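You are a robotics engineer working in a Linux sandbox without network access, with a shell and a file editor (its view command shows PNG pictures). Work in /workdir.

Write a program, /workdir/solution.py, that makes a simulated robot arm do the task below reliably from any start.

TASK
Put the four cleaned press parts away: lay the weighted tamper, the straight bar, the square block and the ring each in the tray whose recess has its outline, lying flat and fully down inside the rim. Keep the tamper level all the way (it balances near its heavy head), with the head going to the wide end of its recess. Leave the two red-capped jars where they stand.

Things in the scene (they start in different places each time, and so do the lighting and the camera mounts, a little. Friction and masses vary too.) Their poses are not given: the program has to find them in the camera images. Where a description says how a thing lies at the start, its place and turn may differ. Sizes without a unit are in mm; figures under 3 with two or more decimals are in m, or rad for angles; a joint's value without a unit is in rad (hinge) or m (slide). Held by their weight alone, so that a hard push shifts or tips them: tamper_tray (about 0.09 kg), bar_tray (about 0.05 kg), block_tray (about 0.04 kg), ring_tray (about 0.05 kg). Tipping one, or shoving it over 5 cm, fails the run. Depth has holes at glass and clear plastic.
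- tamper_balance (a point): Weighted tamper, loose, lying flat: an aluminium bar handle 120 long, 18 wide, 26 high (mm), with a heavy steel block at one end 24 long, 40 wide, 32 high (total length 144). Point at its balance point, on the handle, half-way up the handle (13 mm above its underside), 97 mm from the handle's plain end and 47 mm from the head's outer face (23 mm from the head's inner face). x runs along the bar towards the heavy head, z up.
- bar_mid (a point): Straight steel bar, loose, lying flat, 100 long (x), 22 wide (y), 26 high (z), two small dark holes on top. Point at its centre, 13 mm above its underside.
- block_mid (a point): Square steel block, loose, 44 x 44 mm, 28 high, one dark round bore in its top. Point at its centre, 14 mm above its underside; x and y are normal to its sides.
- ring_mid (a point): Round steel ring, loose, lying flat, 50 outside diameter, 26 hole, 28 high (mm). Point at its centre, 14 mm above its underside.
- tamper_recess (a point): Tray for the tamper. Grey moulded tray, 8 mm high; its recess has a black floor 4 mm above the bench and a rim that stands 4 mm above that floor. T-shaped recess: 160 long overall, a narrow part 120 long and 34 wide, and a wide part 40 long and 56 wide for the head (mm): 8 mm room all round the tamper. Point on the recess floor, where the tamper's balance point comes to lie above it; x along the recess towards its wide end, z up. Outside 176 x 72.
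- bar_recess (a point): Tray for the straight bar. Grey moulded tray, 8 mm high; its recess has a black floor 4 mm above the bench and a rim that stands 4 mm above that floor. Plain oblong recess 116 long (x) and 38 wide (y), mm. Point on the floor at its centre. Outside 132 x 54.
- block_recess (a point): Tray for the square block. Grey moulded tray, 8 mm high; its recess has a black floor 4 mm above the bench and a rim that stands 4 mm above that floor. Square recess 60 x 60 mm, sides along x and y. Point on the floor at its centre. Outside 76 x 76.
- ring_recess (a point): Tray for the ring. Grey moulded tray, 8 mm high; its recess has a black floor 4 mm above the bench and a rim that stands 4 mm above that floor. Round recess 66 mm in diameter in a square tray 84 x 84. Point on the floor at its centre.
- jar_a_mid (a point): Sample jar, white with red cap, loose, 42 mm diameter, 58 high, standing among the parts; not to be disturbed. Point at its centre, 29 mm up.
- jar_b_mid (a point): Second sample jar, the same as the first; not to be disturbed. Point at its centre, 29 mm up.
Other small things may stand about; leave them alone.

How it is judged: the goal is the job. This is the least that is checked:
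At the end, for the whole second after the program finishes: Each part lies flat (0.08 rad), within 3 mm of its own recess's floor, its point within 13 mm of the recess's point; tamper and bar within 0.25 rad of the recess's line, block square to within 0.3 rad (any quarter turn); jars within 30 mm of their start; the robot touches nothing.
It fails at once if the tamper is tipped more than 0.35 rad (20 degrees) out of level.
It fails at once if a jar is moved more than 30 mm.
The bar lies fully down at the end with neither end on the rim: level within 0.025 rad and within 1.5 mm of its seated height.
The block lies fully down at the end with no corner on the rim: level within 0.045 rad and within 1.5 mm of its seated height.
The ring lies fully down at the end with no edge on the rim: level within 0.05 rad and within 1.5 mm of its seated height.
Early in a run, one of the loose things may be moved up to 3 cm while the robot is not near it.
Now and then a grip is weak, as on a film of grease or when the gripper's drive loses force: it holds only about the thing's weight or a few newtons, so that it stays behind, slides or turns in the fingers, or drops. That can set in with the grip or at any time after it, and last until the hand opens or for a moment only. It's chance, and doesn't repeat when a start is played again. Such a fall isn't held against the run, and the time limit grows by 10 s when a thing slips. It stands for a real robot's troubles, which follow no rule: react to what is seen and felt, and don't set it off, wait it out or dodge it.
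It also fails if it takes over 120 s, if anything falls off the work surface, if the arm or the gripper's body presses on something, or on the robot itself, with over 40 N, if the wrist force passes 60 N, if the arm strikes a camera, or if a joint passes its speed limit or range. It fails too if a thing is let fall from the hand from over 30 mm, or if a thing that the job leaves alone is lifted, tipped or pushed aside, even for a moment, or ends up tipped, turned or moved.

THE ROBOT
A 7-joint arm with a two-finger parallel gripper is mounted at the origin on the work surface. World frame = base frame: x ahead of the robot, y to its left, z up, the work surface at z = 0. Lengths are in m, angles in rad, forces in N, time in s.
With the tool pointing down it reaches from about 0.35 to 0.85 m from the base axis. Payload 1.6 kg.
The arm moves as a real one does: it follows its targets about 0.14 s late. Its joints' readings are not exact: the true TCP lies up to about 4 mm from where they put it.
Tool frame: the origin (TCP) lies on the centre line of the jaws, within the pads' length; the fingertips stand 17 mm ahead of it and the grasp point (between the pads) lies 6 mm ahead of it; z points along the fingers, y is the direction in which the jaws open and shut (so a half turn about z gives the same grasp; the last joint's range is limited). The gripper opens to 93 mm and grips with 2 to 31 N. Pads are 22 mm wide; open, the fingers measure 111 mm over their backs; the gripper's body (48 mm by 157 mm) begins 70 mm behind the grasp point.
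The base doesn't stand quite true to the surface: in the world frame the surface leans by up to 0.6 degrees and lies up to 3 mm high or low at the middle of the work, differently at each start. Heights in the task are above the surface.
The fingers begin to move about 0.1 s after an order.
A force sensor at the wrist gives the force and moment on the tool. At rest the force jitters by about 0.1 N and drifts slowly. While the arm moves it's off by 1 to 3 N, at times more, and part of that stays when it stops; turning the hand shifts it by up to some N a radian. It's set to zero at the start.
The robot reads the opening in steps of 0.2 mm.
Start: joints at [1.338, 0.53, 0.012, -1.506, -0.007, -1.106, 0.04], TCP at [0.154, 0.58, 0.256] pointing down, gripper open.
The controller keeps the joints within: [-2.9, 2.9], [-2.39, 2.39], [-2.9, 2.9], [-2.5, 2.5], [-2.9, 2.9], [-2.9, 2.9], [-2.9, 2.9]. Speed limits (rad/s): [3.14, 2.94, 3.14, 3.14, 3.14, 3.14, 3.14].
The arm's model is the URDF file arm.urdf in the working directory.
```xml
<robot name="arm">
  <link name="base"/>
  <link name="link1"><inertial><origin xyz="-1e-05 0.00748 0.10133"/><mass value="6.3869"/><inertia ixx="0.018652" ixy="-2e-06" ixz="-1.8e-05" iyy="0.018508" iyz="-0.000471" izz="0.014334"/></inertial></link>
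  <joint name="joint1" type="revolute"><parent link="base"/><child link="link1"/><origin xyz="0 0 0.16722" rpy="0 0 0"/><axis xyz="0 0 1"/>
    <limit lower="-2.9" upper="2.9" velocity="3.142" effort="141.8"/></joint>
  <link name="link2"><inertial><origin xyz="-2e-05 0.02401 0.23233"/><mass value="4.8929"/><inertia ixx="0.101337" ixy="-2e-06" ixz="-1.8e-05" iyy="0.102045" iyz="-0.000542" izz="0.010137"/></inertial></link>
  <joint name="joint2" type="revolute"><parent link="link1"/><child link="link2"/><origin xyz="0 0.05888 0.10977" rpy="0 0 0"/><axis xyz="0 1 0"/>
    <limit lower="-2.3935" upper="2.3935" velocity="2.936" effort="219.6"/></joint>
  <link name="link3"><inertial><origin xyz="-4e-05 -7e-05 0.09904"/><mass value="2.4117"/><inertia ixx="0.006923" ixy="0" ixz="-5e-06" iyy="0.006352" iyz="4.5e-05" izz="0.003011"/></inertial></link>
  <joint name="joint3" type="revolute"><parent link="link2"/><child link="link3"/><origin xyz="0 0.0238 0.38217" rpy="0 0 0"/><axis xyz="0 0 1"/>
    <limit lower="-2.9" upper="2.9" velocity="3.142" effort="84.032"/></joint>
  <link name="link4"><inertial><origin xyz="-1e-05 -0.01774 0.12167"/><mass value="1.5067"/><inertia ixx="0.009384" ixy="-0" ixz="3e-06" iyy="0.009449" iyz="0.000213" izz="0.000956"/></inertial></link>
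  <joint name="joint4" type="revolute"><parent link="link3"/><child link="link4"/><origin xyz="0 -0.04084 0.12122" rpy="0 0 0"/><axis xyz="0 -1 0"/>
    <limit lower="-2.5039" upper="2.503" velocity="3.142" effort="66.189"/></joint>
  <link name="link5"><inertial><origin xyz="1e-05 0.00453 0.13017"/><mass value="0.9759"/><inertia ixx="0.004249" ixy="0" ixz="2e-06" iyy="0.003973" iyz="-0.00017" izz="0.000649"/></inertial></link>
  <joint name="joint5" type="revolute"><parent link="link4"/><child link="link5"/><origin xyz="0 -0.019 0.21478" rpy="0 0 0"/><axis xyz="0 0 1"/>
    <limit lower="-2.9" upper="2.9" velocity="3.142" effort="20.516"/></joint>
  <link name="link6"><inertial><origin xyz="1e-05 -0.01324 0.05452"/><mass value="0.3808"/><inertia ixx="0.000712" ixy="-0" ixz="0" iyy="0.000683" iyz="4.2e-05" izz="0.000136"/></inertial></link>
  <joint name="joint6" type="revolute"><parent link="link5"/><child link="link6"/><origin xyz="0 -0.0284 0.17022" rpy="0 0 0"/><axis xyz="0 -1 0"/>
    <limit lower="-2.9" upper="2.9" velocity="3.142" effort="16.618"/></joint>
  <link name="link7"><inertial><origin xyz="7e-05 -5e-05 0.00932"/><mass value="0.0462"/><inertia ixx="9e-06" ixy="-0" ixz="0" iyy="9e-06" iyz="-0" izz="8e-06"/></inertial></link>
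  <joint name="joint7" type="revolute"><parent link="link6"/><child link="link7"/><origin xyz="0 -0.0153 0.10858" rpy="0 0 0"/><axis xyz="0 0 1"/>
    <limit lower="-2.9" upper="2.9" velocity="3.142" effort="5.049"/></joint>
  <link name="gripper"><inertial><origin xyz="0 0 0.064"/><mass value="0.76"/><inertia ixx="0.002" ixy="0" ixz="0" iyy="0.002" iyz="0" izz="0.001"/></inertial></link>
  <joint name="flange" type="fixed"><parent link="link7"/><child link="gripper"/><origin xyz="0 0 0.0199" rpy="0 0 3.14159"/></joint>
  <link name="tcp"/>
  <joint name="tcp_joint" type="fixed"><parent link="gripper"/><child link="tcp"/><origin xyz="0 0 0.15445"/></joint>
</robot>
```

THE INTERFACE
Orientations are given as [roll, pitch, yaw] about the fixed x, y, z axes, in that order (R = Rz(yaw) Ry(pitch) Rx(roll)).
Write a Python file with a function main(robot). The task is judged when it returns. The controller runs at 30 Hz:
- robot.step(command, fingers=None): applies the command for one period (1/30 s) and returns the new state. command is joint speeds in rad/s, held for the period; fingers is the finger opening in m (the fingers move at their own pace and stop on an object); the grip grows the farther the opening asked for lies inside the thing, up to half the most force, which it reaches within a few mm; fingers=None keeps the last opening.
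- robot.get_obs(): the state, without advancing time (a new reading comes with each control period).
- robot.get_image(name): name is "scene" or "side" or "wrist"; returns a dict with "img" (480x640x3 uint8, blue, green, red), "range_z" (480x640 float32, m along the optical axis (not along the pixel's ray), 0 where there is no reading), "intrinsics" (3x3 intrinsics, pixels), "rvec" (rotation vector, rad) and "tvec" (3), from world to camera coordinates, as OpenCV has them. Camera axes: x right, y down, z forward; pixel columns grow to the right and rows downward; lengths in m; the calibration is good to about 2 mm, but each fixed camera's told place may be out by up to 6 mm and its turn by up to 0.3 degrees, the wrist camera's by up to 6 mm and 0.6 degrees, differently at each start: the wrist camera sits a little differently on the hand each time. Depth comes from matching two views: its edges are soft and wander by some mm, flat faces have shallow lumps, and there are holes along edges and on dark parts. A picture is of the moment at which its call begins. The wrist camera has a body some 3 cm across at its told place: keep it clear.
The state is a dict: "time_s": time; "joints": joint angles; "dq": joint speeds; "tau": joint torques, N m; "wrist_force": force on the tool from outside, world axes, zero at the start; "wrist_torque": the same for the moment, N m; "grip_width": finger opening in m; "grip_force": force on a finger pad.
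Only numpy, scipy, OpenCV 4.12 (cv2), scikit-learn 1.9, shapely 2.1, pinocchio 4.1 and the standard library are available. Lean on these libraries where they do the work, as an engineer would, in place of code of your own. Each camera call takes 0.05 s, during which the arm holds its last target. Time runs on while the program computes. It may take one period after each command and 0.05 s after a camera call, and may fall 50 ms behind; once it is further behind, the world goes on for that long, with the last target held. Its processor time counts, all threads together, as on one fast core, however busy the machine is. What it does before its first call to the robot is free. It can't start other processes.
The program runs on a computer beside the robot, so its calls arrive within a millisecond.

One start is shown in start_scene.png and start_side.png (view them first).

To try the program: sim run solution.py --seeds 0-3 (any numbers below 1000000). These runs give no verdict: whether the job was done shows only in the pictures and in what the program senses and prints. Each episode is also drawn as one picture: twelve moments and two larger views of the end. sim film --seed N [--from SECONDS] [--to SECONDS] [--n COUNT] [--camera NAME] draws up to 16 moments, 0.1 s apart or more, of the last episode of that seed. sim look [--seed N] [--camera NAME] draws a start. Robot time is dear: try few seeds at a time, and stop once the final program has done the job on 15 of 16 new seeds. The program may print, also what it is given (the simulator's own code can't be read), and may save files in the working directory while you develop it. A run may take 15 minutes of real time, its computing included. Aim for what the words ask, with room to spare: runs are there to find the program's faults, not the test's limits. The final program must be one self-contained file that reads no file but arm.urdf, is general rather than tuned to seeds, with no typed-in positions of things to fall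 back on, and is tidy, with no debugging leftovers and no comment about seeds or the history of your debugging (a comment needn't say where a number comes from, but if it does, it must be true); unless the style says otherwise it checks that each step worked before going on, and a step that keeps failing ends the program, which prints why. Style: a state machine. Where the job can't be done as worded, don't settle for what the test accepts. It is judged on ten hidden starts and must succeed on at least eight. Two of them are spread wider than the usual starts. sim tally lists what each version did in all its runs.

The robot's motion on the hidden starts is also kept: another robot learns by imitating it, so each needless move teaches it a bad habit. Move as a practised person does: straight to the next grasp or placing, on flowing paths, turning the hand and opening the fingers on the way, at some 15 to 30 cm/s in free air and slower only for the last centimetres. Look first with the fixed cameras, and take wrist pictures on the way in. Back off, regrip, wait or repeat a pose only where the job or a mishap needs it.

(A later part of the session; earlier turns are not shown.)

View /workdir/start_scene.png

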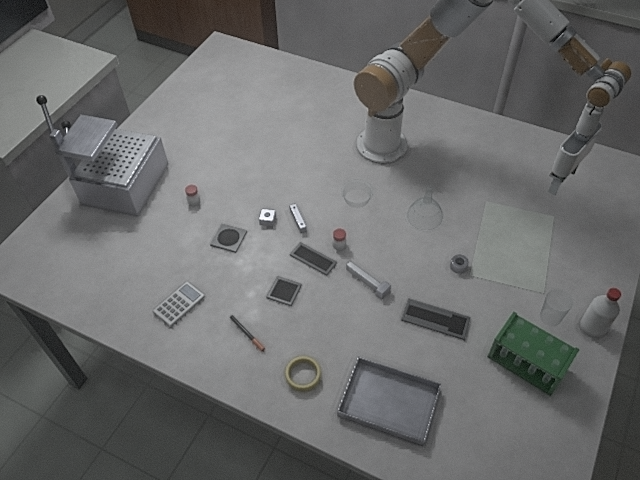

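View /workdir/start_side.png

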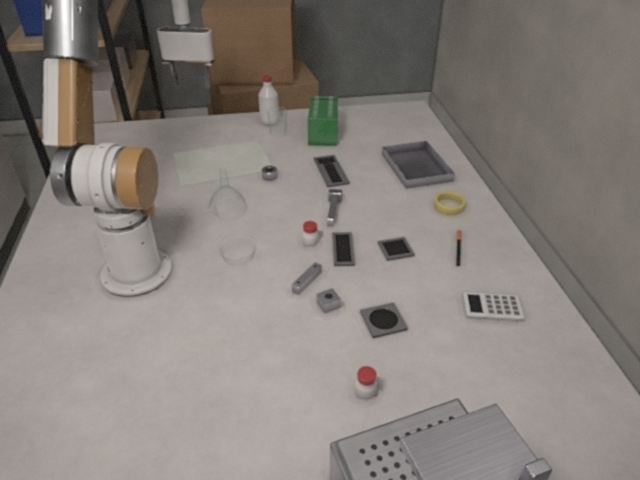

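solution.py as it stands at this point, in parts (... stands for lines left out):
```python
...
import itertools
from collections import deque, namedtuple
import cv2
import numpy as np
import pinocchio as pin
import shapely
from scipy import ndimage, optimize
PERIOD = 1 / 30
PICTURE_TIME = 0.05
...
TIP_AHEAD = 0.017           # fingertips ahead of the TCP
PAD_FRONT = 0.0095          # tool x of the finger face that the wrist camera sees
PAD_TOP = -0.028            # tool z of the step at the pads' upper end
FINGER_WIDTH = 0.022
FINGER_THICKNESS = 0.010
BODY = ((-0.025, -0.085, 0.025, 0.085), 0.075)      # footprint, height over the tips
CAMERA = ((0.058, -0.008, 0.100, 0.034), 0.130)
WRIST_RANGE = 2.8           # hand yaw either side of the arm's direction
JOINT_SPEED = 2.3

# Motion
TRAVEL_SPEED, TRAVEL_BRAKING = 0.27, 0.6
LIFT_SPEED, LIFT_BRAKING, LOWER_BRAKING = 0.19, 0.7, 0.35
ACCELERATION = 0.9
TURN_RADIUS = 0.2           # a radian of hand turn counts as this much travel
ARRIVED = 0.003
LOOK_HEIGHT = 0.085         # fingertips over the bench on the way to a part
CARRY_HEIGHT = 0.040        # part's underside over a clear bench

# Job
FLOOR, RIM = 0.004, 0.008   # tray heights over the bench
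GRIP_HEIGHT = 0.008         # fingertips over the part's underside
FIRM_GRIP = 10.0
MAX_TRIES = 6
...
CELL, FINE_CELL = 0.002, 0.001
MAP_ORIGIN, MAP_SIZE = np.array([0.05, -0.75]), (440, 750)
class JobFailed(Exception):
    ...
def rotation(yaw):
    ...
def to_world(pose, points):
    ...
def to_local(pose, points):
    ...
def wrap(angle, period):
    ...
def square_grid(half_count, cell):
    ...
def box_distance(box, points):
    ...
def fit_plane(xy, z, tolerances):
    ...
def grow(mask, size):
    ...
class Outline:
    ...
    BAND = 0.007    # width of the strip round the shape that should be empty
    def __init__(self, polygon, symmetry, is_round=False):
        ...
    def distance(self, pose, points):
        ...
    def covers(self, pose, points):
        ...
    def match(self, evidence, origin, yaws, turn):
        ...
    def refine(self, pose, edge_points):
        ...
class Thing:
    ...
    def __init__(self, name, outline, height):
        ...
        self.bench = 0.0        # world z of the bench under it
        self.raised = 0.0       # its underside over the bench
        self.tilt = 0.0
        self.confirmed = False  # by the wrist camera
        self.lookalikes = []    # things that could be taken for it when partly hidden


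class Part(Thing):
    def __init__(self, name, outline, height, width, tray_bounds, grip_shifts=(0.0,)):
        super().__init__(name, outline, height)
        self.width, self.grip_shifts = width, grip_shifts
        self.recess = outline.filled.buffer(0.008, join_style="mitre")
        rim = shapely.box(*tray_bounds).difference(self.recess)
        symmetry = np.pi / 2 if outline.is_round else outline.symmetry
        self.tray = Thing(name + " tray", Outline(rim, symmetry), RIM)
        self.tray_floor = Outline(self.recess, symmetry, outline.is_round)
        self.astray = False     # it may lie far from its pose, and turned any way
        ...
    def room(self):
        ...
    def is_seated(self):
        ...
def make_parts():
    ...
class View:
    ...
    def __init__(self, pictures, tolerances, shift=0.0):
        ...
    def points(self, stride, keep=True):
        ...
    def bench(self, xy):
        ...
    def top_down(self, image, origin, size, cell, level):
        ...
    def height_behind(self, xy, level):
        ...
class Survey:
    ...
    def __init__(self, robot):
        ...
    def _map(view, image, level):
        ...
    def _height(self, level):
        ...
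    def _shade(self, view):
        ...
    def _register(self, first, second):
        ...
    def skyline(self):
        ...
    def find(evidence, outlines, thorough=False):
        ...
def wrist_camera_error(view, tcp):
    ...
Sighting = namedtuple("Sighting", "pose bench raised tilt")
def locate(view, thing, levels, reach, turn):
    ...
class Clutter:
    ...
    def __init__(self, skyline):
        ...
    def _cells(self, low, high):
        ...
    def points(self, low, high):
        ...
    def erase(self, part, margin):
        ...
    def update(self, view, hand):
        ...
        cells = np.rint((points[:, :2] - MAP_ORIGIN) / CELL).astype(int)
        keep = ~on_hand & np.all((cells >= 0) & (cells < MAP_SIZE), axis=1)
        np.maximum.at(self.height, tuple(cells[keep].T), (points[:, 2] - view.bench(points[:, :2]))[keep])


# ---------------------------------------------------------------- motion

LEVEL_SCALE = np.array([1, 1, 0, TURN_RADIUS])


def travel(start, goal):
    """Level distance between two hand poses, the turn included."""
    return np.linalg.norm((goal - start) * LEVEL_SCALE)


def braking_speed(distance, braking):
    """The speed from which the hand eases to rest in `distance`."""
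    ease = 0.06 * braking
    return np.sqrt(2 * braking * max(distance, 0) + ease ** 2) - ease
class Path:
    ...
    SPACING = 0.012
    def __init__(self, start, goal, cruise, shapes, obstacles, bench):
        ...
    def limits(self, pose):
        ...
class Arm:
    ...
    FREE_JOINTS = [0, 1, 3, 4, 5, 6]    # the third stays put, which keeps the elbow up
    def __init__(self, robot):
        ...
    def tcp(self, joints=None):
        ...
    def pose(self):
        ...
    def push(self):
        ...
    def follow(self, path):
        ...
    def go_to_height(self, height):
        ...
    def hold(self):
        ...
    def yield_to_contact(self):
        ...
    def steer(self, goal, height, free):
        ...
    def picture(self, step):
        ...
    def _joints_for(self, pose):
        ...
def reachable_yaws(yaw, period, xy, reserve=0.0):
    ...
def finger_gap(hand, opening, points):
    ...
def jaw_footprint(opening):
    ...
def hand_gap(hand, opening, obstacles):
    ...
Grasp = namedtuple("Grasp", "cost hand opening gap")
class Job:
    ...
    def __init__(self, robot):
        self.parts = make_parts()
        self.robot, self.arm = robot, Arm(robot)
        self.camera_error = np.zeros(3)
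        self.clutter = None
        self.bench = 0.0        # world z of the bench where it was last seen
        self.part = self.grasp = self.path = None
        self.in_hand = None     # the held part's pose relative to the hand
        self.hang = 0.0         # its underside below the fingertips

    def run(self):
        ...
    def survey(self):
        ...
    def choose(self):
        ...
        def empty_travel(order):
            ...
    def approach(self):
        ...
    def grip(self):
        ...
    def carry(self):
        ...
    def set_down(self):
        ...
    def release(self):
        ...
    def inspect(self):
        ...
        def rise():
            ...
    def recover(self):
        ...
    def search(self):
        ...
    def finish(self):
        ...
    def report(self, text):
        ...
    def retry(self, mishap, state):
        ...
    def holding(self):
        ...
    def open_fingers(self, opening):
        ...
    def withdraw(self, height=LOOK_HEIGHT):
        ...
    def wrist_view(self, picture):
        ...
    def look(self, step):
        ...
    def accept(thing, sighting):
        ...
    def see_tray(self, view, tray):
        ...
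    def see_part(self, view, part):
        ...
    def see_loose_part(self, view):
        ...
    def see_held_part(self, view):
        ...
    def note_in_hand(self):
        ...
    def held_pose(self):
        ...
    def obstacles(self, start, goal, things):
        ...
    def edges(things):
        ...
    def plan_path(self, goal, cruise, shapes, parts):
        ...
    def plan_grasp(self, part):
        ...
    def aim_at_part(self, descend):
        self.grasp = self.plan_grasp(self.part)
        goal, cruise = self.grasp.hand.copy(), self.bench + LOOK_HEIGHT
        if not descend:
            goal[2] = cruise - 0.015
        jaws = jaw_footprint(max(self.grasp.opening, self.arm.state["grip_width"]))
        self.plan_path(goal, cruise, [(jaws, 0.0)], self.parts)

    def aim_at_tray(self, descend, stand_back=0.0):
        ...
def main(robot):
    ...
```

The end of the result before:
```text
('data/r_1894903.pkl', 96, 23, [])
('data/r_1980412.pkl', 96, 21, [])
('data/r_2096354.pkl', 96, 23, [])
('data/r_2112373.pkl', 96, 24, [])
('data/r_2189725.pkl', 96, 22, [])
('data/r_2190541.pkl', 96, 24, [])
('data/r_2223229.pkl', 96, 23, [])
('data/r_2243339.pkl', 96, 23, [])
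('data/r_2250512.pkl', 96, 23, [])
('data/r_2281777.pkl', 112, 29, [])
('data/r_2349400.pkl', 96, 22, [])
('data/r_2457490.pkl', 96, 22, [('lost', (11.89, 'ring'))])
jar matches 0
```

```bash
cd /workdir; cat >> dev/inject.py <<'E'
_pg=Job.plan_grasp
def pg(self,part):
    y=self.arm.target[3]
    if part.name=='tamper':self.arm.target[3]=-1.57
    r=_pg(self,part);self.arm.target[3]=y;return r
Job.plan_grasp=pg
E
cat solution.py dev/inject.py dev/tail.py > dev/inj.py; sim run dev/inj.py --seeds 23-26
```

```text
seed 23: ran (24.27 s, 0.17 s of it while the program computed)
  peaks (forces smoothed over 0.04 s; joint_speed as a share of its limit): {'wrist_N': 5.38, 'joint_speed': 0.42}
  printed:
      6.1 s  block: it slipped from the fingers
      8.3 s  block: it is not seen lying flat where it was expected
     14.7 s  block seated, 6.9 mm from the nearest wall
     19.2 s  ring: it slipped from the fingers
     20.8 s  ring: it is not seen lying flat where it was expected
     21.9 s  ring: the fixed cameras do not show it
     21.9 s  ring: the fixed cameras do not show it
     21.9 s  ring: the fixed cameras do not show it
     21.9 s  ring: the fixed cameras do not show it
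     21.9 s  stopped: the ring keeps failing: it slipped from the fingers; it is not seen lying flat where it was expected; the fixed cameras do not show it; the fixed cameras do not show it; the fixed cameras do not show it; the fixed cameras do not show it
    rec 2271104
seed 24: ran (39.11 s, 0.54 s of it while the program computed)
  peaks (forces smoothed over 0.04 s; joint_speed as a share of its limit): {'wrist_N': 10.78, 'joint_speed': 0.47}
  printed:
      6.7 s  bar: it slipped from the fingers
      8.8 s  bar: it is not seen lying flat where it was expected
     14.4 s  bar seated, 6.3 mm from the nearest wall
     17.7 s  block: it slipped from the fingers
     20.8 s  block seated, 7.4 mm from the nearest wall
     26.8 s  tamper: it slipped from the fingers
     27.7 s  tamper: it is not seen lying flat where it was expected
     30.2 s  tamper: it is not seen lying flat where it was expected
     32.6 s  tamper: it is not seen lying flat where it was expected
     35.0 s  tamper: it is not seen lying flat where it was expected
     37.4 s  tamper: it is not seen lying flat where it was expected
     37.4 s  stopped: the tamper keeps failing: it slipped from the fingers; it is not seen lying flat where it was expected; it is not seen lying flat where it was expected; it is not seen lying flat where it was expected; it is not seen lying flat where it was expected; it is not seen lying flat where it was expected
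    rec 2383486
seed 25: ran (21.21 s, 0.17 s of it while the program computed)
  peaks (forces smoothed over 0.04 s; joint_speed as a share of its limit): {'wrist_N': 7.44, 'joint_speed': 0.33}
  printed:
      4.6 s  block: it slipped from the fingers
      6.2 s  block: it is not seen lying flat where it was expected
     12.1 s  block seated, 6.7 mm from the nearest wall
     16.8 s  ring: it slipped from the fingers
     17.7 s  ring: it is not seen lying flat where it was expected
     18.9 s  ring: the fixed cameras do not show it
     18.9 s  ring: the fixed cameras do not show it
     18.9 s  ring: the fixed cameras do not show it
     18.9 s  ring: the fixed cameras do not show it
     18.9 s  stopped: the ring keeps failing: it slipped from the fingers; it is not seen lying flat where it was expected; the fixed cameras do not show it; the fixed cameras do not show it; the fixed cameras do not show it; the fixed cameras do not show it
    rec 2359530
seed 26: ran (36.17 s, 0.08 s of it while the program computed)
  peaks (forces smoothed over 0.04 s; joint_speed as a share of its limit): {'wrist_N': 19.06, 'joint_speed': 0.41}
  printed:
      3.9 s  ring: it slipped from the fingers
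      5.6 s  ring: it is not seen lying flat where it was expected
     11.6 s  ring seated, 7.3 mm from the nearest wall
     16.2 s  bar: it slipped from the fingers
     19.5 s  bar seated, 7.2 mm from the nearest wall
     23.1 s  block: it slipped from the fingers
     26.4 s  block seated, 6.6 mm from the nearest wall
     32.6 s  tamper: it touched down outside the recess
     34.3 s  tamper seated, 6.8 mm from the nearest wall
     34.9 s  all four parts lie in their trays
    rec 2295999
seed 23 drawn, picture: /workdir/pics/film_33_23.png
seed 24 drawn, picture: /workdir/pics/film_33_24.png
seed 25 drawn, picture: /workdir/pics/film_33_25.png
seed 26 drawn, picture: /workdir/pics/film_33_26.png
4 run
```

```bash
cd /workdir; sim film --seed 23 --from 18.9 --to 21.3 --n 12 --camera wrist; sim film --seed 24 --from 26.4 --to 28.0 --n 9 --camera wrist;  sim film --seed 25 --from 16.5 --to 18.7 --n 12 --camera wrist; awk '$1>20.7 && $1<31' data/r_2383486.txt
```

View /workdir/pics/part_4_23.png

View /workdir/pics/part_5_24.png

View /workdir/pics/part_6_25.png

```text
picture: /workdir/pics/part_4_23.png
picture: /workdir/pics/part_5_24.png
picture: /workdir/pics/part_6_25.png
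20.81   see block tray (([ 0.534, -0.208, -0.029]), 'd', ([ 1.0000e-01, -1.0000e-01, -1.5693e+03]), ([1.3, 0.1, 3.9]))
20.81   see block (([ 0.534, -0.208,  1.545]), 'd', ([-1.0000e-01,  1.2000e+00,  1.5648e+03]), ([1.3, 4. , 2.6]))
20.81 choose 
20.81 approach 
23.02   see tamper (([ 0.426, -0.175,  1.442]), 'd', ([ 26.5,   1.1, -31.1]), ([0.7, 0. , 0.8]))
23.41   see tamper (([ 0.427, -0.174,  1.439]), 'd', ([ 0.5,  0.5, -2.6]), ([0.7, 0. , 8.3]))
24.29 grip ('tamper', ([ 0.427, -0.174,  0.009, -1.703]), 0.039999999999999994, (0.0562))
24.56 carry 
26.29   see tamper (([0.626, 0.105, 1.541]), 'd', ([0.1, 0.3, 2.5]), ([ 4.5, 42.6,  3.6]))
26.29   see tamper tray (([0.694, 0.202, 1.585]), 'd', ([ 1.6,  4.1, 14.6]), ([ 6.6, -0. ,  1. ]))
26.68   see tamper None
26.68   see tamper tray (([0.694, 0.202, 1.584]), 'd', ([ 0.3,  0.2, -1.5]), ([6.1, 0.1, 0.6]))
26.68 set_down (([-6.0000e-01,  0.0000e+00, -3.1391e+03]), (8.8))
26.82 recover 
26.82 approach 
26.93   see tamper tray (([0.694, 0.202, 1.585]), 'd', ([ 0.1, -0.7,  1. ]), ([5.9, 0.1, 3.7]))
26.93   see ring tray (([0.573, 0.192, 0.077]), 'd', ([ 1.4,  3.8, 77.1]), ([3.7, 0.1, 0.5]))
26.93   see tamper None
27.18   see tamper tray (([0.694, 0.202, 1.583]), 'd', ([ 0.3,  0.2, -1.4]), ([5.9, 0. , 1. ]))
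27.18   see ring tray (([0.573, 0.192, 0.072]), 'd', ([ 0.1, -0. , -5.5]), ([3.7, 0.1, 1. ]))
27.18   see tamper None
27.43   see tamper tray (([0.694, 0.202, 1.583]), 'd', ([ 0. ,  0.2, -0.4]), ([6. , 0. , 1.9]))
27.43   see ring tray (([0.574, 0.192, 0.07 ]), 'd', ([ 0.3,  0. , -1.6]), ([3.8, 0.1, 1.9]))
27.43   see tamper None
27.68   see tamper tray (([0.694, 0.202, 1.582]), 'd', ([ 0. ,  0.1, -0.6]), ([6. , 0.1, 2. ]))
27.68   see ring tray (([0.574, 0.192, 0.068]), 'd', ([-0. ,  0. , -2.4]), ([3.8, 0.1, 0.5]))
27.68   see tamper None
27.68 search 
28.80 approach 
29.08   see tamper tray (([0.696, 0.202, 1.586]), 'd', ([1.2, 0.3, 3.1]), ([6.1, 0. , 4.4]))
29.08   see ring tray (([0.575, 0.192, 0.073]), 'd', ([1.4, 0.2, 5.5]), ([3.9, 0. , 1.4]))
29.08   see tamper None
29.42   see tamper tray (([0.696, 0.202, 1.582]), 'd', ([-0.1, -0.4, -3.3]), ([6.1, 0. , 1.6]))
29.42   see ring tray (([0.575, 0.192, 0.082]), 'd', ([ 0. , -0.3,  8.4]), ([3.9, 0. , 0.8]))
29.42   see tamper None
29.70   see tamper tray (([0.695, 0.202, 1.584]), 'd', ([-0.7, -0.4,  2. ]), ([ 5.9, -0.1,  2.6]))
29.70   see ring tray (([0.574, 0.192, 0.068]), 'd', ([ -0.8,  -0.1, -13. ]), ([3.7, 0.1, 2.6]))
29.70   see tamper None
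29.95   see tamper tray (([0.694, 0.202, 1.587]), 'd', ([-0.5,  0.1,  2.4]), ([5.9, 0. , 2.6]))
29.95   see ring tray (([0.574, 0.191, 0.074]), 'd', ([-0.4, -0.2,  5.2]), ([3.7, 0.1, 0.5]))
29.95   see tamper None
30.20   see tamper tray (([0.694, 0.202, 1.582]), 'd', ([-0.1,  0. , -4.2]), ([ 5.8,  0.6, 13.4]))
30.20   see ring tray (([0.573, 0.192, 0.071]), 'd', ([-0.5,  0.1, -2.5]), ([3.6, 0.1, 0.5]))
30.20   see tamper None
30.20 search
```

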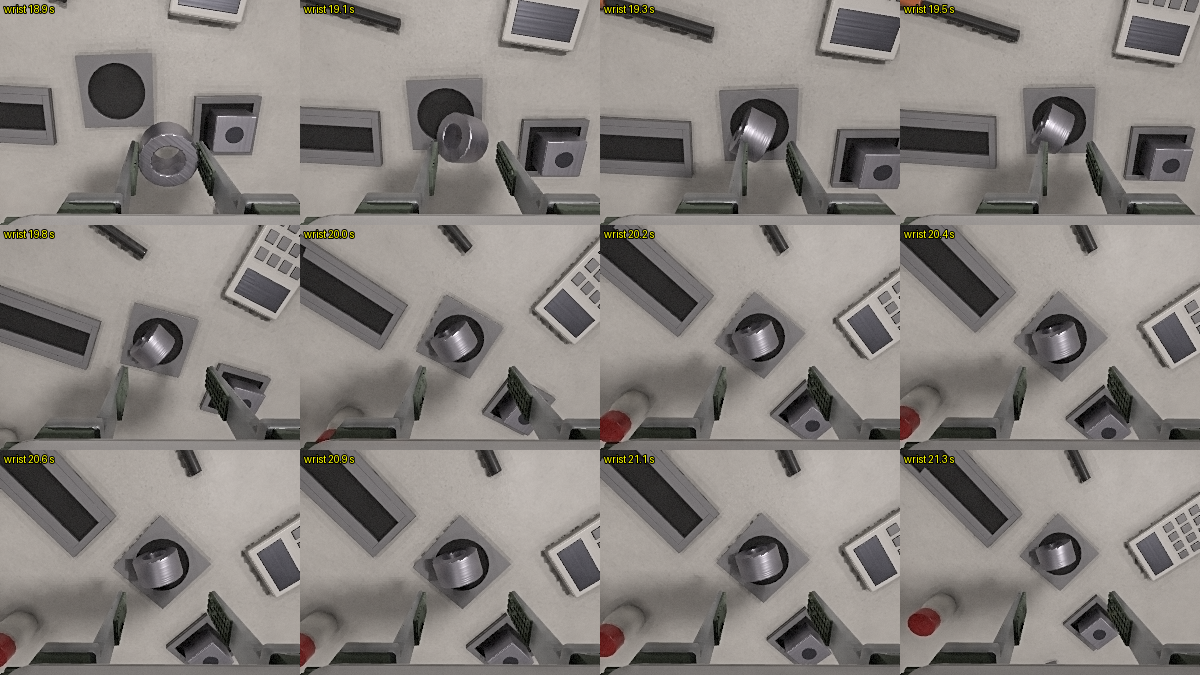

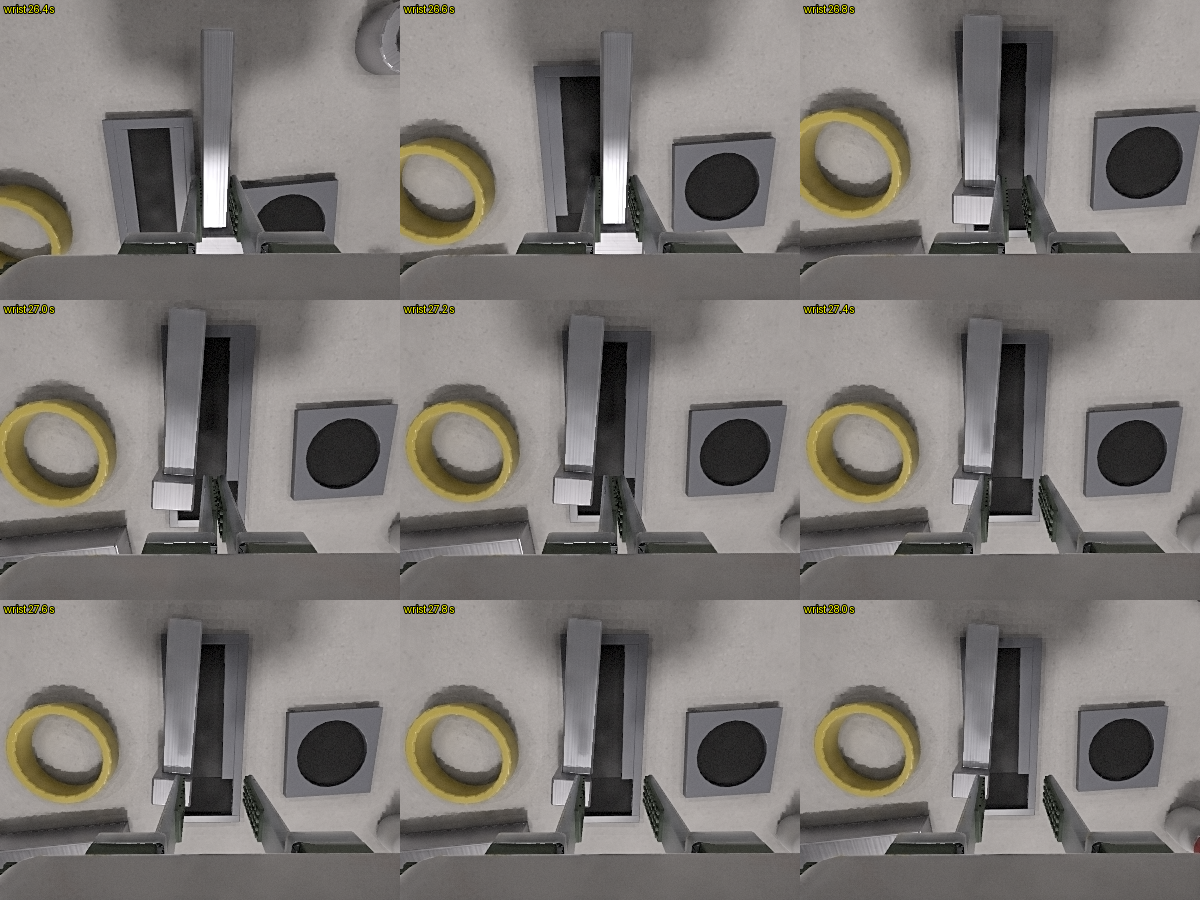

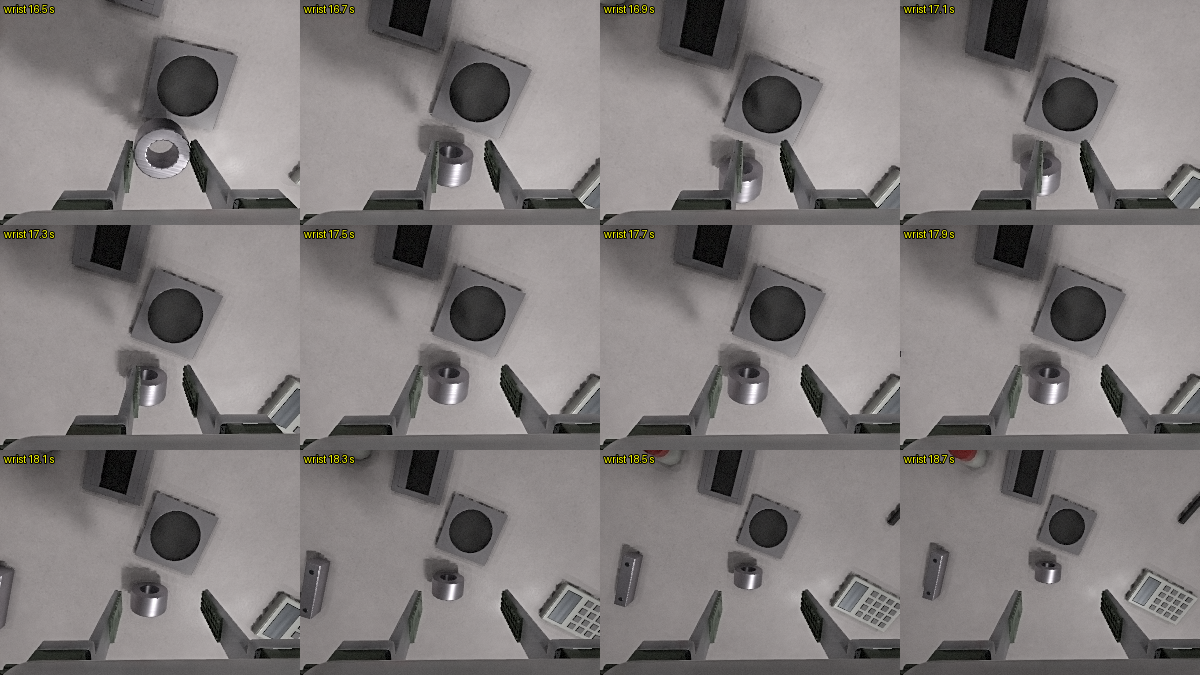

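```bash
cd /workdir; python3 - <<'E'
s=open('solution.py').read()
def rep(a,b):
    global s
    assert s.count(a)==1,a
    s=s.replace(a,b)
rep("CARRY_HEIGHT = 0.040","CARRY_HEIGHT = 0.033")
rep('''            goal[2] = cruise - 0.015
''','''            goal[2] = cruise - 0.015
        if self.part.astray:    # no use turning the hand before it is known how the part lies
            yaws = reachable_yaws(self.arm.target[3], np.pi / 12, goal)
            goal[3] = yaws[np.argmin(np.abs(yaws - self.arm.target[3]))]
''')
rep("# a radian of hand turn counts as this much travel\n","# a radian of hand turn counts as this much travel\nLEVEL_SCALE = np.array([1, 1, 0, TURN_RADIUS])\n")
rep("motion\n\nLEVEL_SCALE = np.array([1, 1, 0, TURN_RADIUS])\n\n\n","motion\n\n")
rep("class Part(Thing):\n",'class Part(Thing):\n    """A part and its tray. Both have their origin at the part\'s balance point."""\n\n')
rep("        self.bench = 0.0        # world z of the bench where it was last seen\n","        self.bench = 0.0        # world z of the bench where it was last seen\n")
open('solution.py','w').write(s)
E
wc -l solution.py; awk 'length>120' solution.py; sed -n '/^class Job:/,/# ---- planning/p' solution.py
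```

```text
1025 solution.py
class Job:
    """The state machine. Each state is a method that returns the next state.

    survey -> choose -> approach -> grip -> carry -> set_down -> release -> inspect -> choose ... finish

    A mishap leads back to approach, or to search if the part is not where it should be.
    """

    def __init__(self, robot):
        self.parts = make_parts()
        self.robot, self.arm = robot, Arm(robot)
        self.camera_error = np.zeros(3)
        self.clutter = None
        self.bench = 0.0        # world z of the bench where it was last seen
        self.part = self.grasp = self.path = None
        self.in_hand = None     # the held part's pose relative to the hand
        self.hang = 0.0         # its underside below the fingertips

    def run(self):
        state = self.survey
        try:
            while state:
                state = state()
        except JobFailed as reason:
            self.report(f"stopped: {reason}")
            self.withdraw()

    # ---- states

    def survey(self):
        """Calibrate the wrist camera and find everything with the fixed cameras."""
        view = self.wrist_view(self.robot.get_image("wrist"))
        self.camera_error = wrist_camera_error(view, self.arm.tcp())
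        survey = Survey(self.robot)
        poses = (survey.find(survey.raised, [part.outline for part in self.parts])
                 + survey.find(survey.dark, [part.tray_floor for part in self.parts]))
        for thing, pose in zip(self.parts + [part.tray for part in self.parts], poses):
            if pose is None:
                self.part = next(part for part in self.parts if thing in (part, part.tray))
                return self.retry(f"the fixed cameras do not show the {thing.name}", self.survey)
            thing.pose = pose
        self.clutter = Clutter(survey.skyline())
        for part in self.parts:
            self.clutter.erase(part, 0.015)
        return self.choose

    def choose(self):
        """Take the part that starts the shortest round, putting off any that is hemmed in."""
        waiting = [part for part in self.parts if not part.done]
        if not waiting:
            return self.finish

        def empty_travel(order):
            starts = [self.arm.target] + [part.tray.pose for part in order]
            return sum(np.linalg.norm(start[:2] - part.pose[:2]) for start, part in zip(starts, order))

        ranked = list(dict.fromkeys(order[0] for order in sorted(itertools.permutations(waiting), key=empty_travel)))
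        self.part = next((part for part in ranked if self.plan_grasp(part).gap > 0.003), ranked[0])
        return self.approach

    def approach(self):
        """Bring the open fingers down round the part, looking at it on the way."""
        arm, misses, next_look = self.arm, 0, 0.0
        fallen = self.part.astray
        looks = [0.11, 0.03]    # distances still to go at which to take a picture
        self.aim_at_part(False)
        while looks:
            distance, height = travel(arm.target, self.path.goal), arm.pose()[2] - self.bench
            if distance > looks[0] or height < 0.05 or arm.state["time_s"] < next_look:
                arm.follow(self.path)
                if height > 0.065:
                    arm.fingers = self.grasp.opening
                continue
            looks = [look for look in looks if look < distance - 0.03]
            expected = self.part.pose[:2]
            seen = self.see_loose_part(self.look(lambda: arm.follow(self.path)))
            may_be_moving = fallen and np.linalg.norm(self.part.pose[:2] - expected) > 0.003
            if not looks and (may_be_moving or not seen):
                misses += 1 if seen else 2
                if misses > 6:
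                    return self.retry("it is not seen lying flat where it was expected", self.search)
                looks, self.part.astray = [0.02 if seen else ARRIVED], True
                next_look = arm.state["time_s"] + 0.2
            self.aim_at_part(not looks)

        if self.part.raised < -0.0028:
            raise JobFailed(f"the {self.part.name} lies on its side")
        if self.grasp.gap <= 0:
            return self.retry("there is no room for the fingers", self.choose)
        arm.fingers = self.grasp.opening
        for _ in range(round(6 / PERIOD)):
            arm.follow(self.path)
            if arm.push() > 7:
                arm.yield_to_contact()
                self.part.astray = True
                return self.retry("the fingers met something on the way down", self.approach)
            if travel(arm.target, self.path.goal) < ARRIVED and arm.pose()[2] < self.path.goal[2] + 0.004:
                return self.grip
        return self.retry("the hand did not get there", self.approach)

    def grip(self):
        """Close the fingers; they must stop firmly at the part's width."""
        arm, part = self.arm, self.part
        arm.fingers = max(part.width - 0.016, 0.0)
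        for _ in range(round(0.7 / PERIOD)):
            before = arm.state["grip_width"]
            arm.follow(self.path)
            width = arm.state["grip_width"]
            if arm.state["grip_force"] > FIRM_GRIP and abs(width - before) < 0.0005 and abs(width - part.width) < 0.003:
                self.clutter.erase(part, 0.008)
                self.note_in_hand()
                self.in_hand[1] = 0.0
                return self.carry
        self.open_fingers(self.grasp.opening)
        return self.retry(f"no firm grip (fingers {width * 1000:.0f} mm apart)", self.approach)

    def carry(self):
        """Take the part over its recess, looking at both on the way."""
        arm, tray, misses = self.arm, self.part.tray, 0
        looks = [0.09, 0.015]
        self.aim_at_tray(False)
        while looks:
            if not self.holding():
                return self.recover
            distance = travel(arm.target, self.path.goal)
            if distance > looks[0] or arm.pose()[2] - self.hang < self.bench + 0.02:
                arm.follow(self.path)
                continue
            looks = [look for look in looks if look < distance - 0.03]
            view = self.look(lambda: arm.follow(self.path))
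            self.see_held_part(view)
            if not (self.see_tray(view, tray) or looks or misses and tray.confirmed):
                misses += 1
                if misses > MAX_TRIES:
                    raise JobFailed(f"the wrist camera does not find the {tray.name}")
                looks = [ARRIVED]
            # The part itself may hide the tray; moving on a little uncovers it.
            self.aim_at_tray(not looks, 0.015 * max(misses - 1, 0) if looks else 0.0)
        return self.set_down

    def set_down(self):
        """Lower the part until the tray bears it; it must be inside the rim."""
        arm, part = self.arm, self.part
        seated = part.tray.bench + FLOOR + self.hang
        while True:
            arm.follow(self.path)
            if not self.holding():
                return self.recover
            over = arm.pose()[2] - seated
            if arm.push() > (2.5 if over < 0.005 else 8.0) or arm.target[2] < seated - 0.006:
                break
            if arm.target[2] < self.path.goal[2] + 0.001:
                self.path.goal[2] -= 0.006 * PERIOD
        arm.yield_to_contact()
        if abs(over) > 0.0025:
            view = self.look(arm.hold)
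            self.see_held_part(view)
            self.see_tray(view, part.tray)
            low_end = part.raised - part.tilt * np.abs(part.outline.edge).max()
            if part.room() < 0 or low_end > FLOOR + 0.008:
                return self.retry("it touched down outside the recess", self.carry)
        return self.release

    def release(self):
        if not self.open_fingers(self.part.width + 0.016):
            return self.retry("the fingers did not open", self.release)
        self.part.pose, self.part.raised = self.held_pose(), FLOOR
        return self.inspect

    def inspect(self):
        """While rising, see that the part lies flat on the floor of its recess."""
        arm, part = self.arm, self.part

        def rise():
            arm.go_to_height(self.bench + LOOK_HEIGHT)

        for height in (0.030, LOOK_HEIGHT - 0.005):
            while arm.target[2] < self.bench + height:
                rise()
            view = self.look(rise)
            self.see_tray(view, part.tray)
            if self.see_part(view, part) and part.is_seated():
                part.done = True
                self.report(f"{part.name} seated, {part.room() * 1000:.1f} mm from the nearest wall")
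                return self.choose
        part.astray = True
        return self.retry("it is not seated in its recess", self.approach)

    def recover(self):
        """The part has left the fingers: go for it where it fell."""
        part = self.part
        part.pose, part.raised, part.astray = self.held_pose(), 0.0, True
        return self.retry("it slipped from the fingers", self.approach)

    def search(self):
        """Lift the hand out of the fixed cameras' way and find the part again."""
        self.withdraw(0.2)
        survey = Survey(self.robot)
        cells = np.argwhere(survey.raised > 0)
        for other in self.parts:
            if other is not self.part:
                taken = other.outline.distance(other.pose, MAP_ORIGIN + cells * CELL) < 0.012
                survey.raised[tuple(cells[taken].T)] = 0
        pose, = survey.find(survey.raised, [self.part.outline])
        if pose is None:
            return self.retry("the fixed cameras do not show it", self.search)
        self.part.pose, self.part.astray = pose, True
        return self.approach

    def finish(self):
        self.withdraw()
        self.report("all four parts lie in their trays")

    # ---- small actions

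    def report(self, text):
        print(f"{self.arm.state['time_s']:5.1f} s  {text}")

    def retry(self, mishap, state):
        """Note a mishap and go on with `state`, unless this part has had too many."""
        self.part.mishaps.append(mishap)
        self.report(f"{self.part.name}: {mishap}")
        if len(self.part.mishaps) >= MAX_TRIES:
            raise JobFailed(f"the {self.part.name} keeps failing: {'; '.join(self.part.mishaps)}")
        return state

    def holding(self):
        """False once the pads feel nothing and have closed in, or go on feeling nothing."""
        closed_in = self.arm.state["grip_width"] < self.part.width - 0.005
        return self.arm.idle_pads < (1 if closed_in else 6)

    def open_fingers(self, opening):
        self.arm.fingers = opening
        for _ in range(round(1 / PERIOD)):
            self.arm.hold()
            if self.arm.state["grip_width"] > opening - 0.012 and self.arm.state["grip_force"] < 1:
                return True
        return False

    def withdraw(self, height=LOOK_HEIGHT):
        height = max(self.bench + height, self.arm.target[2])
        while abs(self.arm.target[2] - height) > 0.0002 or np.abs(self.arm.velocity).max() > 0.002:
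            self.arm.go_to_height(height)

    # ---- looking

    def wrist_view(self, picture):
        return View([picture], (0.005, 0.002, 0.001), -self.arm.tcp().rotation @ self.camera_error)

    def look(self, step):
        view, hand = self.wrist_view(self.arm.picture(step)), self.arm.pose()
        self.bench = view.bench(hand[:2])
        self.clutter.update(view, hand)
        return view

    @staticmethod
    def accept(thing, sighting):
        if sighting:
            thing.pose, thing.bench, thing.raised, thing.tilt = sighting
            thing.confirmed = True
        return sighting is not None

    def see_tray(self, view, tray):
        levels = [(FLOOR + RIM) / 2]
        turn = 0.1 if tray.confirmed or tray.outline.symmetry >= np.pi else 0.8
        return self.accept(tray, locate(view, tray, levels, 0.024, turn) or locate(view, tray, levels, 0.056, 0.5))

    def see_part(self, view, part):
        if part.astray:     # it may lean on something, but the levels stay below the jars' caps
            sighting = locate(view, part, np.arange(0.019, 0.047, 0.003), 0.09, np.pi)
        else:
            turn = 0.25 if part.confirmed or part.outline.symmetry >= np.pi else 0.8
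            sighting = locate(view, part, np.arange(0.019, 0.039, 0.003), 0.05, turn)
        if sighting:
            part.astray = False
        return self.accept(part, sighting)

    def see_loose_part(self, view):
        """Find the part to be picked up, and whatever its fall may have shifted."""
        part = self.part
        if part.astray:
            for other in self.parts:
                if np.linalg.norm(other.tray.pose[:2] - part.pose[:2]) < 0.17:
                    if self.see_tray(view, other.tray) and other.done and self.see_part(view, other):
                        other.done = other.is_seated()
        if self.see_part(view, part):
            return True
        # From afar the block and the ring look alike.
        block, ring = self.parts[2:]
        twin = {block: ring, ring: block}.get(part)
        if twin is None or part.confirmed or twin.confirmed:
            return False
        part.pose, twin.pose = twin.pose, part.pose
        if self.see_part(view, twin):
            self.part = twin
            return True
        part.pose, twin.pose = twin.pose, part.pose
        return False

    def see_held_part(self, view):
        part = self.part
        part.pose = self.held_pose()
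        top = self.arm.pose()[2] - self.bench - GRIP_HEIGHT + part.height
        levels = top + np.arange(-0.016, 0.012, 0.003)
        if self.accept(part, locate(view, part, levels[levels > RIM + 0.004], 0.016, 0.15)):
            self.note_in_hand()
        self.clutter.erase(part, 0.008)

    def note_in_hand(self):
        hand, part = self.arm.pose(), self.part
        turn = 0.0 if part.outline.is_round else wrap(part.pose[2] - hand[3], 2 * np.pi)
        self.in_hand = np.r_[to_local(hand, part.pose[:2]), turn]
        self.hang = hand[2] - part.bench - part.raised

    def held_pose(self):
        hand = self.arm.pose()
        return np.r_[to_world(hand, self.in_hand[:2]), hand[3] + self.in_hand[2]]

    # ---- planning
```

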